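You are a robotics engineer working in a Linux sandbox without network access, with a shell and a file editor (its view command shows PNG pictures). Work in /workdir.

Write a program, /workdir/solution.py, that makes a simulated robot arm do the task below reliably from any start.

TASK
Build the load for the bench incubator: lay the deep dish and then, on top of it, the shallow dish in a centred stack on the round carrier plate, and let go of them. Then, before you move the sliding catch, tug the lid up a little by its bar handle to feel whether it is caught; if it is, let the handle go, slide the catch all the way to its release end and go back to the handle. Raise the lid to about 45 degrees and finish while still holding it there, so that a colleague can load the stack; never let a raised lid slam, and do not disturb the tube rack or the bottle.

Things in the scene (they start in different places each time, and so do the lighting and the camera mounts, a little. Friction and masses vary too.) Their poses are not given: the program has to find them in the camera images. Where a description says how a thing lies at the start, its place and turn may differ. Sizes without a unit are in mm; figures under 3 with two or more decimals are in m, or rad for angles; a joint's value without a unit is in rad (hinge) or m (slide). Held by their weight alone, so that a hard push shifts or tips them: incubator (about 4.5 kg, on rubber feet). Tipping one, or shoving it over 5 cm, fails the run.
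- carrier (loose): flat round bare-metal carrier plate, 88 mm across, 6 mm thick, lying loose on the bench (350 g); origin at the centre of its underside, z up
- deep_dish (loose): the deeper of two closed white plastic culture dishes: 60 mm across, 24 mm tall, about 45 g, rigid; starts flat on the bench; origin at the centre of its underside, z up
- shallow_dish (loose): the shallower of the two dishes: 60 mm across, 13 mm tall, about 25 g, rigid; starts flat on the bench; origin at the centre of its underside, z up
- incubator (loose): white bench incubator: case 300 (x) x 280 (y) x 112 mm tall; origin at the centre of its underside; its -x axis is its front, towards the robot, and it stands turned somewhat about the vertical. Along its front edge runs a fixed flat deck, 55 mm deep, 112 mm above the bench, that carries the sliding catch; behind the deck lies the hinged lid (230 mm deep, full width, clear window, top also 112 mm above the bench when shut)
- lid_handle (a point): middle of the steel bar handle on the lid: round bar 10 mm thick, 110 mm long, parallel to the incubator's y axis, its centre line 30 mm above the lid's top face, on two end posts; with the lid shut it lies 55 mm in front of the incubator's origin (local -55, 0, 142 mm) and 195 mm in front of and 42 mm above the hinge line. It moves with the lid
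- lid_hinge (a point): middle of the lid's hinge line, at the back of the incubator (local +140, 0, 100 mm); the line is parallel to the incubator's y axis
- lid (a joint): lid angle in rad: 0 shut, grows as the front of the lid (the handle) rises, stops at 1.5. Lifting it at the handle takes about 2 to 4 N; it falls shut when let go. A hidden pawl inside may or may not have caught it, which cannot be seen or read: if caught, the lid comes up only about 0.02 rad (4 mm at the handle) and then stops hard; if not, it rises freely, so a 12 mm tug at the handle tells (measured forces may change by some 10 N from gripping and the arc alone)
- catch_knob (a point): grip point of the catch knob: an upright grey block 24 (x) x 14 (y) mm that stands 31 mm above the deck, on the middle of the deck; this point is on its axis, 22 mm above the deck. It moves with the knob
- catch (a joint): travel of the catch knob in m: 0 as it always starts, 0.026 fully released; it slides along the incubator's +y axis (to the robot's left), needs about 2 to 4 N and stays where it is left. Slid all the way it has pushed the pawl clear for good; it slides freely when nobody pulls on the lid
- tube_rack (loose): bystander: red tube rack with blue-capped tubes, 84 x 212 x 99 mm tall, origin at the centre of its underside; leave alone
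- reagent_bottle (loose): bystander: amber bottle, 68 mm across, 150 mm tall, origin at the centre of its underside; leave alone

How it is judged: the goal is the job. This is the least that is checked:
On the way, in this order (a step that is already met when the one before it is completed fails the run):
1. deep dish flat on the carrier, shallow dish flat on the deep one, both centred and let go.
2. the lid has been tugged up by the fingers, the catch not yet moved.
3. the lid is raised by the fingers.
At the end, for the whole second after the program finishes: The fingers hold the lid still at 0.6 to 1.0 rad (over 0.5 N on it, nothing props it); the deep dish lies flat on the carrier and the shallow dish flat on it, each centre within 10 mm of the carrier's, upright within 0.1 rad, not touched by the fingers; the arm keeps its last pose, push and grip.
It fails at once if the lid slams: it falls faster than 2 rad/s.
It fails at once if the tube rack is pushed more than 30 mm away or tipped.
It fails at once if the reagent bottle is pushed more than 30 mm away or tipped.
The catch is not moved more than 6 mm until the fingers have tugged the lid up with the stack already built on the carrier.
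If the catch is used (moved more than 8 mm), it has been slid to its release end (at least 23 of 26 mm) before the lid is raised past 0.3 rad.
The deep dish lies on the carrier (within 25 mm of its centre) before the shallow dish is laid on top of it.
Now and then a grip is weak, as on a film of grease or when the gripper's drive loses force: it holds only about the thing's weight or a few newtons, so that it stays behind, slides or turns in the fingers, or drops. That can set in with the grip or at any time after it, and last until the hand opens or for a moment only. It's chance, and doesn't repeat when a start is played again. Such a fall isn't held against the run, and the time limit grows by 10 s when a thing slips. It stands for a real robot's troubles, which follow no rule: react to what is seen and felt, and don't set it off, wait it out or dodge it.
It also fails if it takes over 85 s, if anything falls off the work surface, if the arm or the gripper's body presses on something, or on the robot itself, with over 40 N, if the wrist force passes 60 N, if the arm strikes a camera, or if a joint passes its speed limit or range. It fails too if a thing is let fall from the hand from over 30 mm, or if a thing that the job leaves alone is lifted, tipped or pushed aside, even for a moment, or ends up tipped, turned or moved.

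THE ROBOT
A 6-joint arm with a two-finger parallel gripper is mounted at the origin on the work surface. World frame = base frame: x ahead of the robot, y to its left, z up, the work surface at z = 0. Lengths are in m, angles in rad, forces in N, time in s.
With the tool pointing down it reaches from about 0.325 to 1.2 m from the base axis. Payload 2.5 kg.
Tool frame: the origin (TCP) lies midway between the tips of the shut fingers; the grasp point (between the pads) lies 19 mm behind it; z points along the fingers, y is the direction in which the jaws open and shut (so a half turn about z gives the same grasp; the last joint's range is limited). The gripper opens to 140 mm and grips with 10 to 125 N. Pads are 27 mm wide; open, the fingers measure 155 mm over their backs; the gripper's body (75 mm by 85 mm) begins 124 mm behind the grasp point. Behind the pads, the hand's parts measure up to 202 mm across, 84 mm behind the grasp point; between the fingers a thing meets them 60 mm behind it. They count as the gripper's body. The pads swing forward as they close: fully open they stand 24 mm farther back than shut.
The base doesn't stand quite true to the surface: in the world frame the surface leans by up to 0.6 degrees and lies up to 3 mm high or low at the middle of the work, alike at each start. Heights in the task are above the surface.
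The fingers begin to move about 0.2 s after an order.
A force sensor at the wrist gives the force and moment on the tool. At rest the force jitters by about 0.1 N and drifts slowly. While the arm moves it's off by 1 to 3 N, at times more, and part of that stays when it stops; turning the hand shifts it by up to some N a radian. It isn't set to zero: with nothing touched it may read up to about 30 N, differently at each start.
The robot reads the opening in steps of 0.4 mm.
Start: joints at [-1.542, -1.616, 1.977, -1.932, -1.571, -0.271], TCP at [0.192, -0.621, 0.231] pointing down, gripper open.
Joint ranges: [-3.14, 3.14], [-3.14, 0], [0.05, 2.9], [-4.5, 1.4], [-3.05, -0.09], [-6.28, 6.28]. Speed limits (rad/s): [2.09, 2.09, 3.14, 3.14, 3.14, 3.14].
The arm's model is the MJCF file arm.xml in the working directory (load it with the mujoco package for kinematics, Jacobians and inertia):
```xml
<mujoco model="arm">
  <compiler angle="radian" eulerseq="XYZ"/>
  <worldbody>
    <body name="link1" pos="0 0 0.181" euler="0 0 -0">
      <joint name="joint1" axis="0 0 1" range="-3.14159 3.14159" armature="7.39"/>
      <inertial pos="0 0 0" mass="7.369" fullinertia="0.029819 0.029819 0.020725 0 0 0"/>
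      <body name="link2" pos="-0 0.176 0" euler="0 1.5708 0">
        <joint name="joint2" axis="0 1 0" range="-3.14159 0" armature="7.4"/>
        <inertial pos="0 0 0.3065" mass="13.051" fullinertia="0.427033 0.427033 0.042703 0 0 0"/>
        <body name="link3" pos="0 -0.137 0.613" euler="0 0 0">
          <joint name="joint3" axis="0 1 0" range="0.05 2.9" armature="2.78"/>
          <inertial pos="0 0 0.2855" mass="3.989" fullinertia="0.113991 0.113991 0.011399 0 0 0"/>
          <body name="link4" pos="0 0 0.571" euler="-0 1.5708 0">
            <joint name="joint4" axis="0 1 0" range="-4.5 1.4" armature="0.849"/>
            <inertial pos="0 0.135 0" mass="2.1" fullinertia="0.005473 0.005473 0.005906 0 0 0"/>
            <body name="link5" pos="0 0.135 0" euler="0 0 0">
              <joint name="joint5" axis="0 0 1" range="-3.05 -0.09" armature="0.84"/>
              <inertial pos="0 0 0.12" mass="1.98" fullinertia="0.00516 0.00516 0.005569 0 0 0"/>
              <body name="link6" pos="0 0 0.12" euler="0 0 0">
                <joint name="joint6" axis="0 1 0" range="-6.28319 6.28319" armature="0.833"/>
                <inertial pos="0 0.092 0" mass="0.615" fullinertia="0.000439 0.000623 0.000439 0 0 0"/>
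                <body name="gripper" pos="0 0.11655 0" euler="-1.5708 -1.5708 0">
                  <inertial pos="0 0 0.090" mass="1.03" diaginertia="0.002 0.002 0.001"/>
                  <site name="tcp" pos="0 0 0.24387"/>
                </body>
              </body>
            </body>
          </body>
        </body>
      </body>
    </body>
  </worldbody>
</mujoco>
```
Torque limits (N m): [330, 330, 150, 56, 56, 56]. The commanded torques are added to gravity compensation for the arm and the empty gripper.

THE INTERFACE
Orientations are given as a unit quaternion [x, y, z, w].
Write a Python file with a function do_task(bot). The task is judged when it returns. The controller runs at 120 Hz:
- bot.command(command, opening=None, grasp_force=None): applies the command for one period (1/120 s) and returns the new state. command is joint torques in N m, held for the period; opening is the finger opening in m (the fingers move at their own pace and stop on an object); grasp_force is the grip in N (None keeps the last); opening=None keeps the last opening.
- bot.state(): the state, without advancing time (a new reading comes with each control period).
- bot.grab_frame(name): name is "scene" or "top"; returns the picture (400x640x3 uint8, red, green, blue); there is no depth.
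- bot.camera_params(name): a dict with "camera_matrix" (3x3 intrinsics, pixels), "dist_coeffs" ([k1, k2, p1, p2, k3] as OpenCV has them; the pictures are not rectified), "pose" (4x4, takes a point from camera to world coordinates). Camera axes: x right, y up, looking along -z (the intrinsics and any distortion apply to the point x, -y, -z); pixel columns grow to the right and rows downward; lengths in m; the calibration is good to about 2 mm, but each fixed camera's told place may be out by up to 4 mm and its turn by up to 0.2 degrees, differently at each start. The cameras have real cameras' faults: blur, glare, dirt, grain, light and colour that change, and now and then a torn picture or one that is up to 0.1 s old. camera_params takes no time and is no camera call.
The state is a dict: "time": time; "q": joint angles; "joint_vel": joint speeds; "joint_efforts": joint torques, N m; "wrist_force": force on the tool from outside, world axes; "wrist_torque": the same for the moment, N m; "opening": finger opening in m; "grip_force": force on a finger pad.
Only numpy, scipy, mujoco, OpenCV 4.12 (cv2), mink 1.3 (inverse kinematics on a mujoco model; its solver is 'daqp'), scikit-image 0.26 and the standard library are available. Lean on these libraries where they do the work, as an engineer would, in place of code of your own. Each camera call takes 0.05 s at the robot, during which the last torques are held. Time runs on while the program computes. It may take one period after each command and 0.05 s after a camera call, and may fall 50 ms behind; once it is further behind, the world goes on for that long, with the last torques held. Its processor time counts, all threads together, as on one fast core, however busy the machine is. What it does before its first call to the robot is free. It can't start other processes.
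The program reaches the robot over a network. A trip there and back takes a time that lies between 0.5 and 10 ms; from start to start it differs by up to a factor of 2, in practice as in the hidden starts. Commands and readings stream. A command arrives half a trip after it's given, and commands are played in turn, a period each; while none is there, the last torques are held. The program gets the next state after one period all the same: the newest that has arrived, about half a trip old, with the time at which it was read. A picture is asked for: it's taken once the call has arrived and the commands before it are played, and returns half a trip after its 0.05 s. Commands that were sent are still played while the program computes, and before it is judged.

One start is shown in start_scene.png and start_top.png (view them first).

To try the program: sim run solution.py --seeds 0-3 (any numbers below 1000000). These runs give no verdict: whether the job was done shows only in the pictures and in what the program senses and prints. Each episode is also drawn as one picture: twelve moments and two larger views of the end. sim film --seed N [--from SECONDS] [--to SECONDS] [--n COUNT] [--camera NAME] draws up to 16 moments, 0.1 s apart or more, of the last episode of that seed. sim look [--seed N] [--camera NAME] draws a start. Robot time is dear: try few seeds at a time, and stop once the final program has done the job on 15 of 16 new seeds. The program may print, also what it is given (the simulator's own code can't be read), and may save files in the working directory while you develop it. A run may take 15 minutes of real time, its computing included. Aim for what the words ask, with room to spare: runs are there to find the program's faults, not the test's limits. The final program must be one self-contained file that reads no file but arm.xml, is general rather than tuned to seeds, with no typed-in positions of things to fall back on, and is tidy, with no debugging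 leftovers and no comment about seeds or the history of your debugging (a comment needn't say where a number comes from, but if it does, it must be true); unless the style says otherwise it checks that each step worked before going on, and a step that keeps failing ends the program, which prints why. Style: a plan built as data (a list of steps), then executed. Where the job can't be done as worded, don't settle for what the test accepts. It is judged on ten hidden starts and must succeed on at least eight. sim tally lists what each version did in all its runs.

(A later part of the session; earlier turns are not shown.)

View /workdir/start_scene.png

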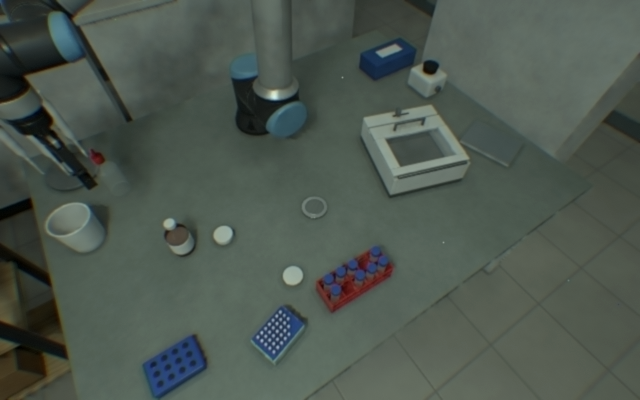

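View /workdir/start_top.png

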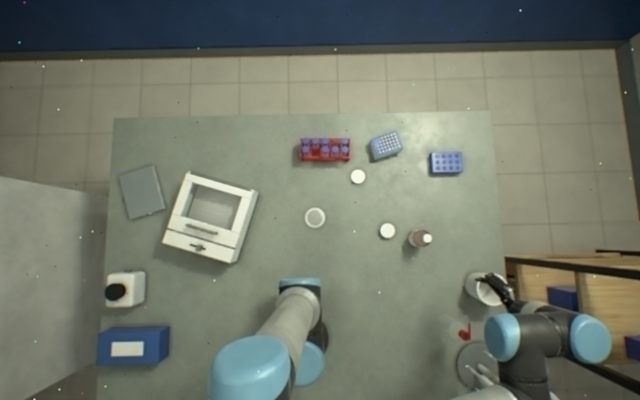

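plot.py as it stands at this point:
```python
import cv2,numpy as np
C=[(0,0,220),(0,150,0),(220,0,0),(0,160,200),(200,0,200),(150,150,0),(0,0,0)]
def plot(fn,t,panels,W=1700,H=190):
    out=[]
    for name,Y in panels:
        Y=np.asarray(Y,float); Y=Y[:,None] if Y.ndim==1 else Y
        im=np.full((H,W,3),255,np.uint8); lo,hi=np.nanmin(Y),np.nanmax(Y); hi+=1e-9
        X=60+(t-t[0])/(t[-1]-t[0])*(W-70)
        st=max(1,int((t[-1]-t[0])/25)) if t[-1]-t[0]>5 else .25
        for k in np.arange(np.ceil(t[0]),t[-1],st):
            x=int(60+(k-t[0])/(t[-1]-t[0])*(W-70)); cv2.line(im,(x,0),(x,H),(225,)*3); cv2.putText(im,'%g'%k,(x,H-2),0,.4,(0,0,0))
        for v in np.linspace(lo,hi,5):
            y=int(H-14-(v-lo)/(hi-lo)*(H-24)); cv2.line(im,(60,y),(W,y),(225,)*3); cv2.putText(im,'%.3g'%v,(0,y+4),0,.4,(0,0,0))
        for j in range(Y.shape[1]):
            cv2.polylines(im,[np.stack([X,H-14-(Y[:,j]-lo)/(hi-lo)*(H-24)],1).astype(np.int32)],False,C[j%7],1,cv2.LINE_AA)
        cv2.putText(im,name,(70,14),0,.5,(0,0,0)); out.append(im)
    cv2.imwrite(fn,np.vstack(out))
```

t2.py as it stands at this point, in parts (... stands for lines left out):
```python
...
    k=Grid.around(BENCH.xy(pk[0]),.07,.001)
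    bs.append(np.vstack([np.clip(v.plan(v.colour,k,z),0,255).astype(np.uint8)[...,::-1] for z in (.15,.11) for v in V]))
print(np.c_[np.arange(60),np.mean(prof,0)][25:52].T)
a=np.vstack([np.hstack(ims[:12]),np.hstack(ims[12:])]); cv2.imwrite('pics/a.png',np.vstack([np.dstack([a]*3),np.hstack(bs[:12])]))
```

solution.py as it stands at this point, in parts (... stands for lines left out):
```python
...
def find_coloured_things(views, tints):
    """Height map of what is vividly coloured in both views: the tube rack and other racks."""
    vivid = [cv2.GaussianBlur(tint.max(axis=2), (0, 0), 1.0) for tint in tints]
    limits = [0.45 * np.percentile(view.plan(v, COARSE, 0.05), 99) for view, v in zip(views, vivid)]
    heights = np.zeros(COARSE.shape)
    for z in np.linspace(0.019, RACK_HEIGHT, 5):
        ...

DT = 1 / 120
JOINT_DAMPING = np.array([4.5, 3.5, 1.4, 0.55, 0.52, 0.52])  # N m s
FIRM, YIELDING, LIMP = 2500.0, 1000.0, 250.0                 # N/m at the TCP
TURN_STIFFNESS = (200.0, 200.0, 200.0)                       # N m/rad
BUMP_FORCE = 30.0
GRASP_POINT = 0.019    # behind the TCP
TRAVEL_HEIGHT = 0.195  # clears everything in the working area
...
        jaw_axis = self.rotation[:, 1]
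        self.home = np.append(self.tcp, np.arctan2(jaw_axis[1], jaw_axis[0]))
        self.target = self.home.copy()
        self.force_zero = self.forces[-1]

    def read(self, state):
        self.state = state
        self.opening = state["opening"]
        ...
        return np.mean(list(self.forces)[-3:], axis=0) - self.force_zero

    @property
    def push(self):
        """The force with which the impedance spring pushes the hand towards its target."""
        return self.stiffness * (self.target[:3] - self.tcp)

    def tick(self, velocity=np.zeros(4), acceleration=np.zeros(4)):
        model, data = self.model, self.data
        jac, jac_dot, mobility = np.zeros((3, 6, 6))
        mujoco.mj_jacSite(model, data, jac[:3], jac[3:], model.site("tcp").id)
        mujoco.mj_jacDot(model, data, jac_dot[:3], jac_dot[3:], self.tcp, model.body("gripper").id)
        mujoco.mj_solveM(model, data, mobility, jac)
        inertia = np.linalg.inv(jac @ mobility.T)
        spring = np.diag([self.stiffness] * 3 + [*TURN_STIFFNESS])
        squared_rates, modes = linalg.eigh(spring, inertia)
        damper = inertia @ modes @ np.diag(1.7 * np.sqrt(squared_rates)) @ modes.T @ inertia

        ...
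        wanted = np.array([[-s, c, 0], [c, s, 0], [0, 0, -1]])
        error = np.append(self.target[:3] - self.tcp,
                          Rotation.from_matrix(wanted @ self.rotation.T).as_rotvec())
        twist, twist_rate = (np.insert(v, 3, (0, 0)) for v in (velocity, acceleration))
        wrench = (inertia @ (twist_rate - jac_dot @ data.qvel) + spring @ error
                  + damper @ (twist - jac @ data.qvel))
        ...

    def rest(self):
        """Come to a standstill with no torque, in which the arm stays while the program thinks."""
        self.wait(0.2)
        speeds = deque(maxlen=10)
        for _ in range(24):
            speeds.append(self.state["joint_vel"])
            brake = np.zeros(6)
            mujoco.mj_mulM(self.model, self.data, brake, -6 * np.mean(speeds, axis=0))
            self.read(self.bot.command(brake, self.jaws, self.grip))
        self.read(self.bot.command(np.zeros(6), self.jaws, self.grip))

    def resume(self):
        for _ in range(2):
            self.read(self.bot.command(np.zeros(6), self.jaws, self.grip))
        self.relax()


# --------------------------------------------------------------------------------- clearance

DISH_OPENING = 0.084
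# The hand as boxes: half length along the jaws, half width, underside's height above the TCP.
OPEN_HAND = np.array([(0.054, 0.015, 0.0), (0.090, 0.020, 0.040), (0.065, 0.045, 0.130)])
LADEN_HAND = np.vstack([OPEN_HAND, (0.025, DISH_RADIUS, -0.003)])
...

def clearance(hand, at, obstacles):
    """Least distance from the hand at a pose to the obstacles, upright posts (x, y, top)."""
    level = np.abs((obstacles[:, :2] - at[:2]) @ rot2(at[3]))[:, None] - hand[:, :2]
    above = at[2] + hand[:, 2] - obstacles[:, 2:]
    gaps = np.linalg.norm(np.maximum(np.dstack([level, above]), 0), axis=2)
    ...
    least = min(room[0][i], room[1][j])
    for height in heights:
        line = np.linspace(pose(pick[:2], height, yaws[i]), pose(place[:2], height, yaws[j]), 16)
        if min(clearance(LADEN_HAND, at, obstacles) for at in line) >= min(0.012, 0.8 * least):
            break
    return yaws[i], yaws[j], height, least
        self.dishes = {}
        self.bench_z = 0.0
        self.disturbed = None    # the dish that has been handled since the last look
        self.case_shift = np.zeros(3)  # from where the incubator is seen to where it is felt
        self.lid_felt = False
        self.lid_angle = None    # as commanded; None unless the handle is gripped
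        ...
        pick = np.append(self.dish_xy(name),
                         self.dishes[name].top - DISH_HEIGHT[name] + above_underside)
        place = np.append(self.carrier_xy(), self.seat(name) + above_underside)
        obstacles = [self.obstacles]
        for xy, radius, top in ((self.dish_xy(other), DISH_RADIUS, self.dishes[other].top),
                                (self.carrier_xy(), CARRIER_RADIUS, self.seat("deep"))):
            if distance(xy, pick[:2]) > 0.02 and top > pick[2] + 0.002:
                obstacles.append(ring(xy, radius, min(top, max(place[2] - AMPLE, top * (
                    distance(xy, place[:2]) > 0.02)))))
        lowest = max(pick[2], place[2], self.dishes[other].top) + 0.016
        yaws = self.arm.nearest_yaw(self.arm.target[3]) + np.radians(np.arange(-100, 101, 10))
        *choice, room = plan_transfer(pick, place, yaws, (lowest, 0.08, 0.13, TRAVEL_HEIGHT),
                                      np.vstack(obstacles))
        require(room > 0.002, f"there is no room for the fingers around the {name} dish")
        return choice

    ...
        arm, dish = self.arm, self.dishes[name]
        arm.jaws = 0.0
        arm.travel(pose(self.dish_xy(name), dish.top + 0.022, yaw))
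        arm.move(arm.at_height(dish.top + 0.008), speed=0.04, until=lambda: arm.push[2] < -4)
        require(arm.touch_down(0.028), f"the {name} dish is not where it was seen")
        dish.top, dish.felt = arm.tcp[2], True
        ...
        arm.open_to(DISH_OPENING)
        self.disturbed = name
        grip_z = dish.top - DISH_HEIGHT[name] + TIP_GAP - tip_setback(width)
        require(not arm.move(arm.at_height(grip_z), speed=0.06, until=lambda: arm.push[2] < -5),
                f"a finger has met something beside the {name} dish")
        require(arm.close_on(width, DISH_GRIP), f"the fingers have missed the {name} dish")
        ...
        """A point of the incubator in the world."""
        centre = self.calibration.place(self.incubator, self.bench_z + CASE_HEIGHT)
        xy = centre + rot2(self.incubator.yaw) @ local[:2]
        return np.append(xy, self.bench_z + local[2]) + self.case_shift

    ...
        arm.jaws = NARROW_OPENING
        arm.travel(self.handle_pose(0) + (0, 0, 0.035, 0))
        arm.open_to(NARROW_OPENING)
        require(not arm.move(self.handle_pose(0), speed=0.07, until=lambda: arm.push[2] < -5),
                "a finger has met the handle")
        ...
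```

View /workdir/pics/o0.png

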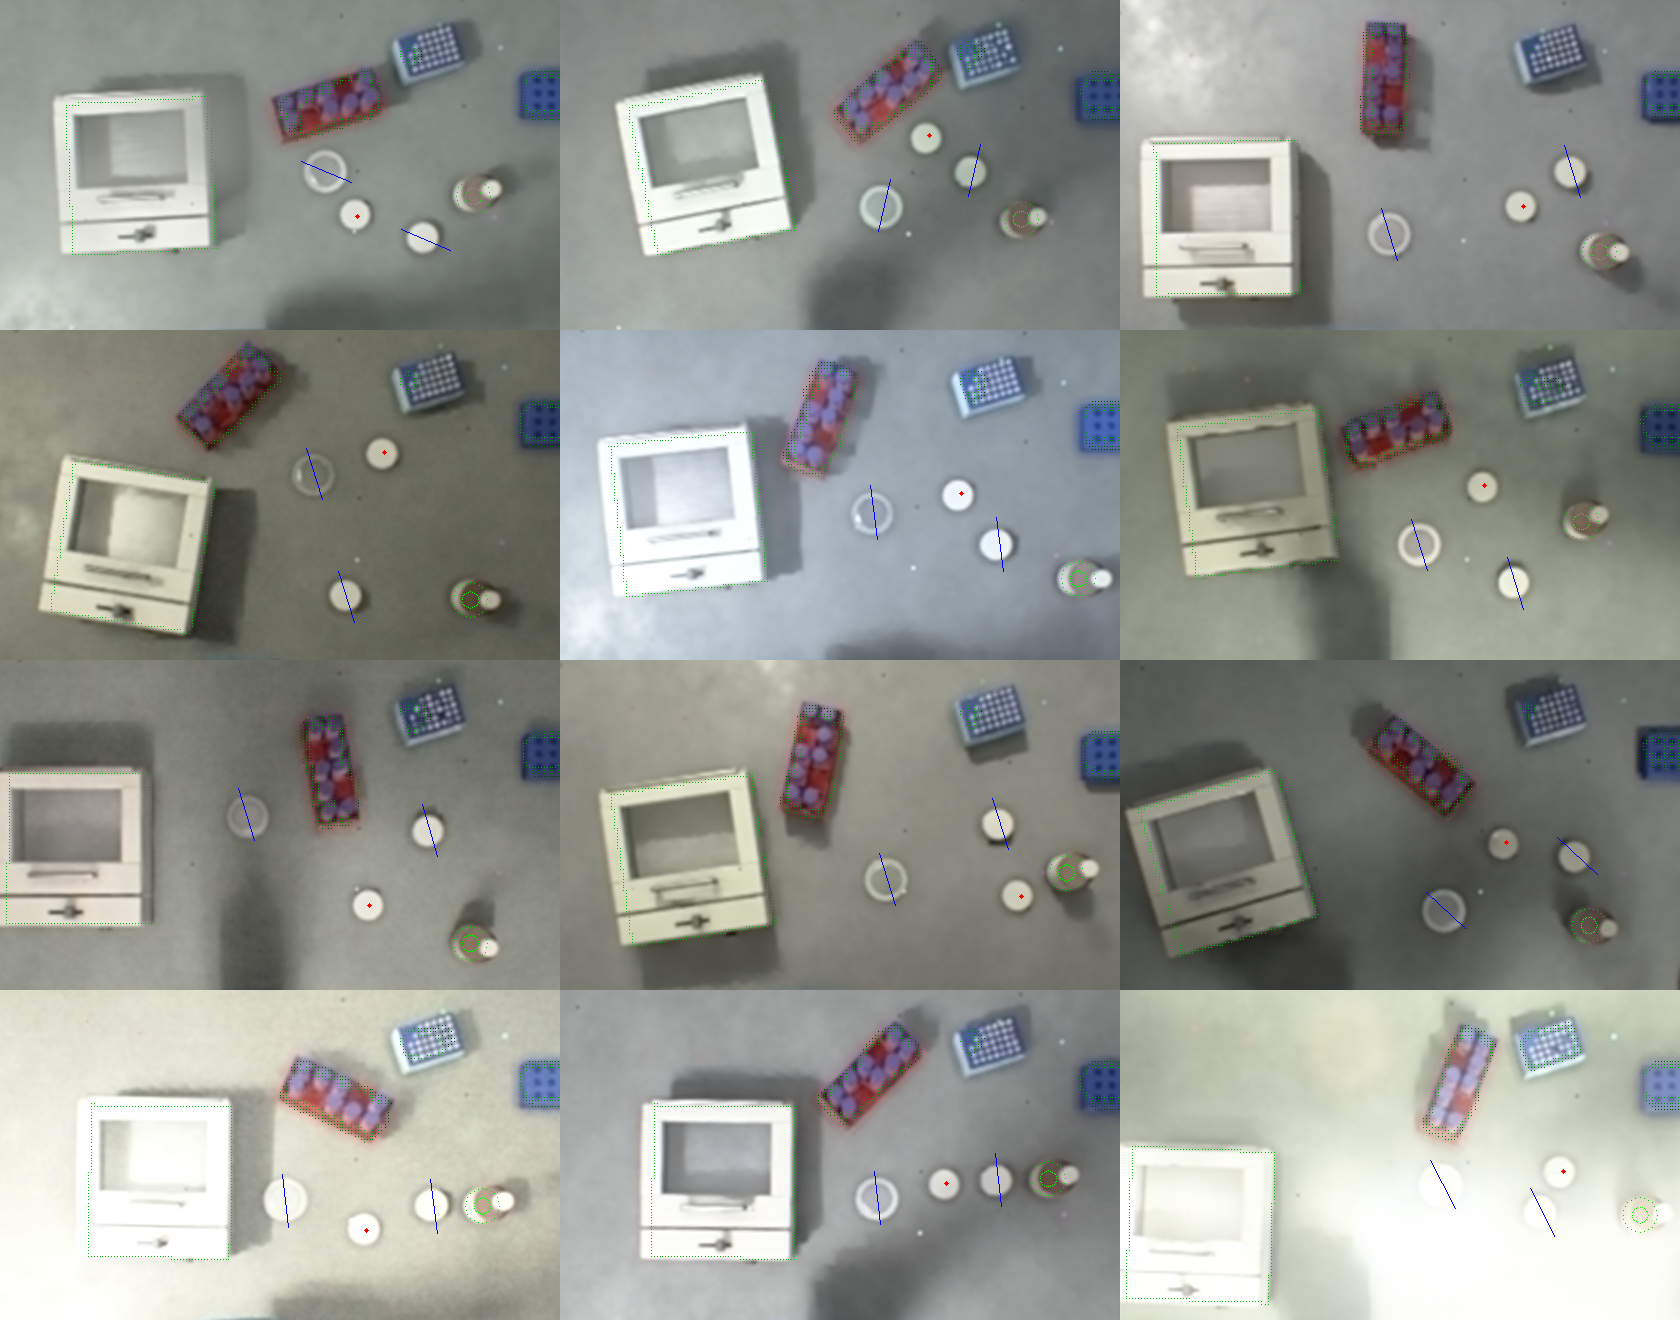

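```bash
cd /workdir; python - <<'E'
s=open('solution.py').read()
def rep(a,b,n=1):
    global s
    assert s.count(a)>=1,a
    if n: assert s.count(a)==n,(a,s.count(a))
    s=s.replace(a,b)
rep('''FIRM, YIELDING, LIMP = 2500.0, 1000.0, 250.0                 # N/m at the TCP
TURN_STIFFNESS = (200.0, 200.0, 200.0)                       # N m/rad
''','''TRACKING_RATE = 16.0                    # rad/s, of every mode while the arm is firm
FIRM, YIELDING, LIMP = None, 1000.0, 250.0  # N/m at the TCP
TURN_STIFFNESS = (110.0, 110.0, 150.0)  # N m/rad, while it is not firm
''')
rep('''        self.force_zero = self.forces[-1]
''','''        self.force_zero = self.forces[-1]
        self.push = np.zeros(3)  # the force of the impedance spring on the hand
''')
rep('''    @property
    def push(self):
        """The force with which the impedance spring pushes the hand towards its target."""
        return self.stiffness * (self.target[:3] - self.tcp)

''','''    def obstructed(self):
        return self.force[2] > 6 and self.push[2] < -3

''')
rep('''        spring = np.diag([self.stiffness] * 3 + [*TURN_STIFFNESS])
''','''        if self.stiffness is FIRM:
            spring = TRACKING_RATE ** 2 * inertia
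        else:
            spring = np.diag([self.stiffness] * 3 + [*TURN_STIFFNESS])
''')
rep('''        twist, twist_rate =''','''        self.push = spring[:3] @ error
        twist, twist_rate =''')
rep("until=lambda: arm.push[2] < -4","until=arm.obstructed")
rep("until=lambda: arm.push[2] < -5","until=arm.obstructed",0)
a=s.index("        self.wait(0.2)\n        speeds = deque"); b=s.index("        self.read(self.bot.command(np.zeros(6), self.jaws, self.grip))\n\n    def resume")
s=s[:a]+"        self.wait(0.3)\n"+s[b:]
rep("0.45 * np.percentile","0.35 * np.percentile")
a=s.index("# The hand as boxes"); b=s.index("AMPLE =")
s=s[:a]+'''# The hand as mirrored pairs of boxes: the middle and the half length along the jaws, the half
# width, and the underside's height above the TCP.
OPEN_HAND = np.array([(0.042, 0.012, 0.015, 0.0), (0.0, 0.090, 0.020, 0.040),
                      (0.0, 0.065, 0.045, 0.130)])
LADEN_HAND = np.vstack([OPEN_HAND, (0.0, DISH_RADIUS, DISH_RADIUS, 0.0)])
'''+s[b:]
a=s.index("    level = np.abs((obstacles"); b=s.index("    merit = ")
s=s[:a]+'''    near = obstacles[np.linalg.norm(obstacles[:, :2] - at[:2], axis=1) < 0.13]
    along, across = np.abs((near[:, :2] - at[:2]) @ rot2(at[3])).T[..., None]
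    middle, half_length, half_width, underside = hand.T
    gaps = (np.abs(along - middle) - half_length, across - half_width,
            at[2] + underside - near[:, 2:])
    return np.linalg.norm(np.maximum(gaps, 0), axis=0).min(initial=AMPLE)


def plan_transfer(pick, place, yaws, heights, tall, discs):
    """Choose the yaws at both ends for clearance, then the lowest safe height to carry at.

    Discs are (xy, radius, top); they are in the way only if they reach above the fingertips.
    """
    room = []
    for end in (pick, place):
        beside = np.vstack([tall, *(ring(*disc) for disc in discs if disc[2] > end[2] + 0.003)])
        room.append(np.array([clearance(OPEN_HAND, np.append(end, yaw), beside) for yaw in yaws]))
'''+s[b:]
rep("clearance(LADEN_HAND, at, obstacles)","clearance(LADEN_HAND, at, tall)")
a=s.index("        obstacles = [self.obstacles]"); b=s.index("        lowest = max(")
s=s[:a]+'''        discs = [(place[:2], CARRIER_RADIUS, self.seat("deep")),
                 (self.dish_xy(other), DISH_RADIUS, self.dishes[other].top)]
'''+s[b:]
rep("np.vstack(obstacles))","self.obstacles, discs)")
rep('require(room > 0.002, f"there','require(room > 0, f"there')
open('solution.py','w').write(s)
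E
cat > logwrap.py <<'E'

import pickle as _pk, time as _tm
_task=do_task
class _Log:
    def __init__(s,b): s.b=b; s.L=[]; s.F=[]; s.job=None
    def state(s): return s.b.state()
    def camera_params(s,c): return s.b.camera_params(c)
    def grab_frame(s,c):
        f=s.b.grab_frame(c); s.F.append((c,f)); return f
    def command(s,t,o=None,g=None):
        st=s.b.command(t,o,g); a=s.job.arm if s.job else None
        if a: s.L.append(dict(st,tau=t,tcp=a.tcp,target=np.array(a.target),push=a.push,force=a.force))
        return st
_init=Job.__init__
def _i(self,bot): _init(self,bot); bot.job=self
Job.__init__=_i
def do_task(bot):
    w=_Log(bot); s0=bot.state()
    try: _task(w)
    finally:
        j=w.job; n='/workdir/data/run_%d.pkl'%_tm.time_ns()
        print(n,'bench %.1f'%(1e3*j.bench_z),'case_shift',(1e3*j.case_shift).round(1),'offset',(1e3*j.calibration.offset).round(1).tolist())
        _pk.dump(dict(L=w.L,F=w.F,state=s0,top_p=bot.camera_params('top'),scene_p=bot.camera_params('scene')),open(n,'wb'))
E
cat > pl.py <<'E'
import pickle,sys,glob,numpy as np
from plot import plot
f=sys.argv[1]; f=sorted(glob.glob('data/run_*.pkl'))[int(f)] if len(f)<4 else f
L=pickle.load(open(f,'rb'))['L']; A={k:np.array([l[k] for l in L]) for k in L[0]}
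if len(sys.argv)>2:
    k=(A['time']>float(sys.argv[2]))&(A['time']<float(sys.argv[3])); A={n:v[k] for n,v in A.items()}
plot('pics/a.png',A['time'],[('z',A['tcp'][:,2]),('xy',A['tcp'][:,:2]-A['tcp'][0,:2]),('err mm',np.clip(1e3*(A['target'][:,:3]-A['tcp']),-20,20)),('push',A['push']),('F',A['force']),('open',A['opening']),('grip',A['grip_force']),('qd',A['joint_vel'])],H=160)
E
cat solution.py logwrap.py > dev.py; python off.py 0 24 | cut -c1-140 | grep -v "^[0-9]* t" ; sim run dev.py --seeds 1; python pl.py -1
```

View /workdir/pics/a.png

```text
seed 1: ran (52.74 s, 1.01 s of it while the program computed)
  peaks (forces smoothed over 0.04 s; joint_speed as a share of its limit): {'wrist_N': 19.42, 'joint_speed': 0.76}
  printed:
      1.3 s  survey the bench: done
      8.3 s  feel the dishes: done
     16.9 s  lay the deep dish: 2.6 mm off the carrier's centre
     27.3 s  lay the shallow dish: 0.7 mm off the carrier's centre
     33.5 s  tug the lid: caught: up 5.5 mm with 10.8 N
     40.9 s  slide the catch: end stop felt 24.6 mm from where the knob was seen
     46.7 s  tug the lid again: free: up 11.9 mm with 3.7 N
     51.2 s  raise and hold the lid: held at 44 degrees
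    /workdir/data/run_1799213808270422557.pkl bench 0.9 case_shift [ 0.2  0.  -1.2] offset [[3.6, -4.2], [-1.8, 3.0]]
seed 1 drawn, picture: /workdir/pics/film_26_1.png
1 run
```

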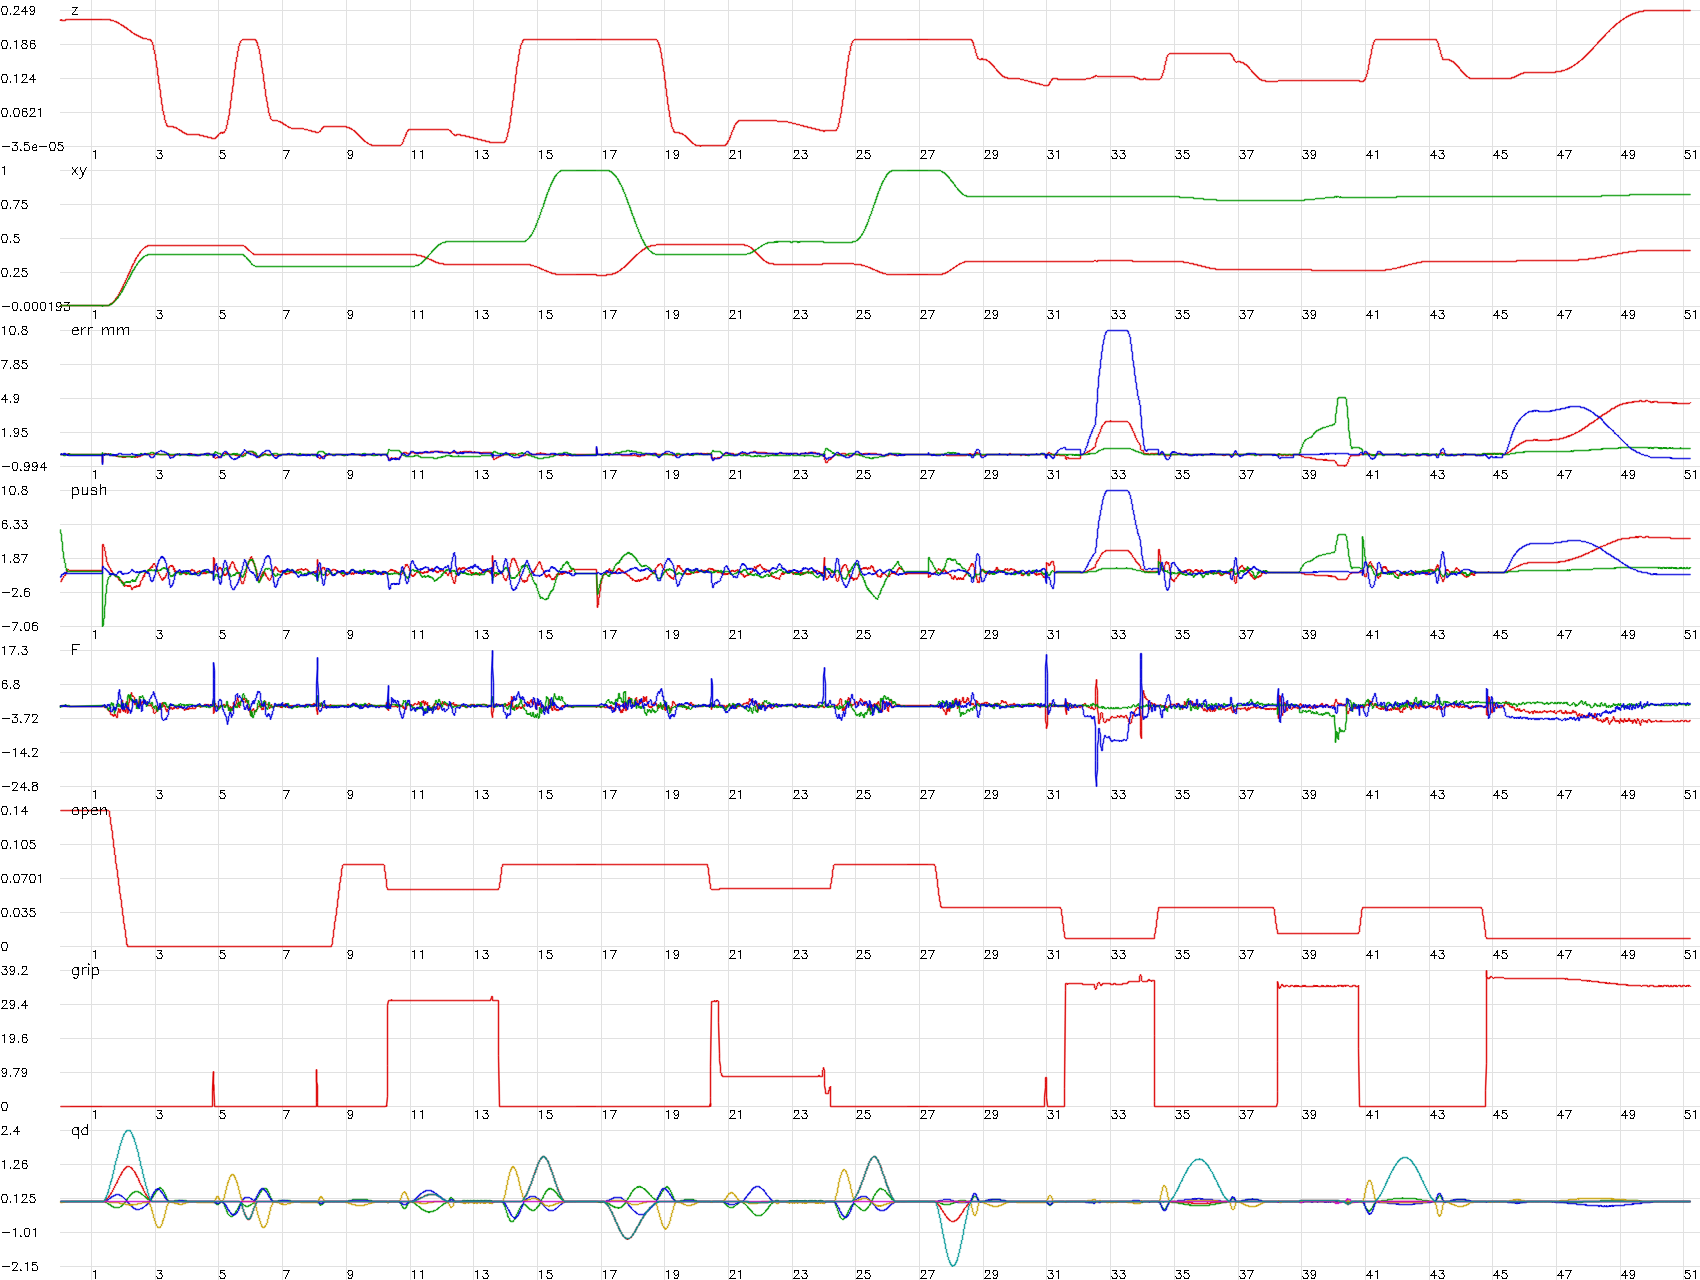

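View /workdir/pics/film_26_1.png

```bash
cd /workdir; python pl.py -1 31 41; cp pics/a.png pics/b.png;  python pl.py -1 19.5 25
```

View /workdir/pics/a.png

View /workdir/pics/b.png

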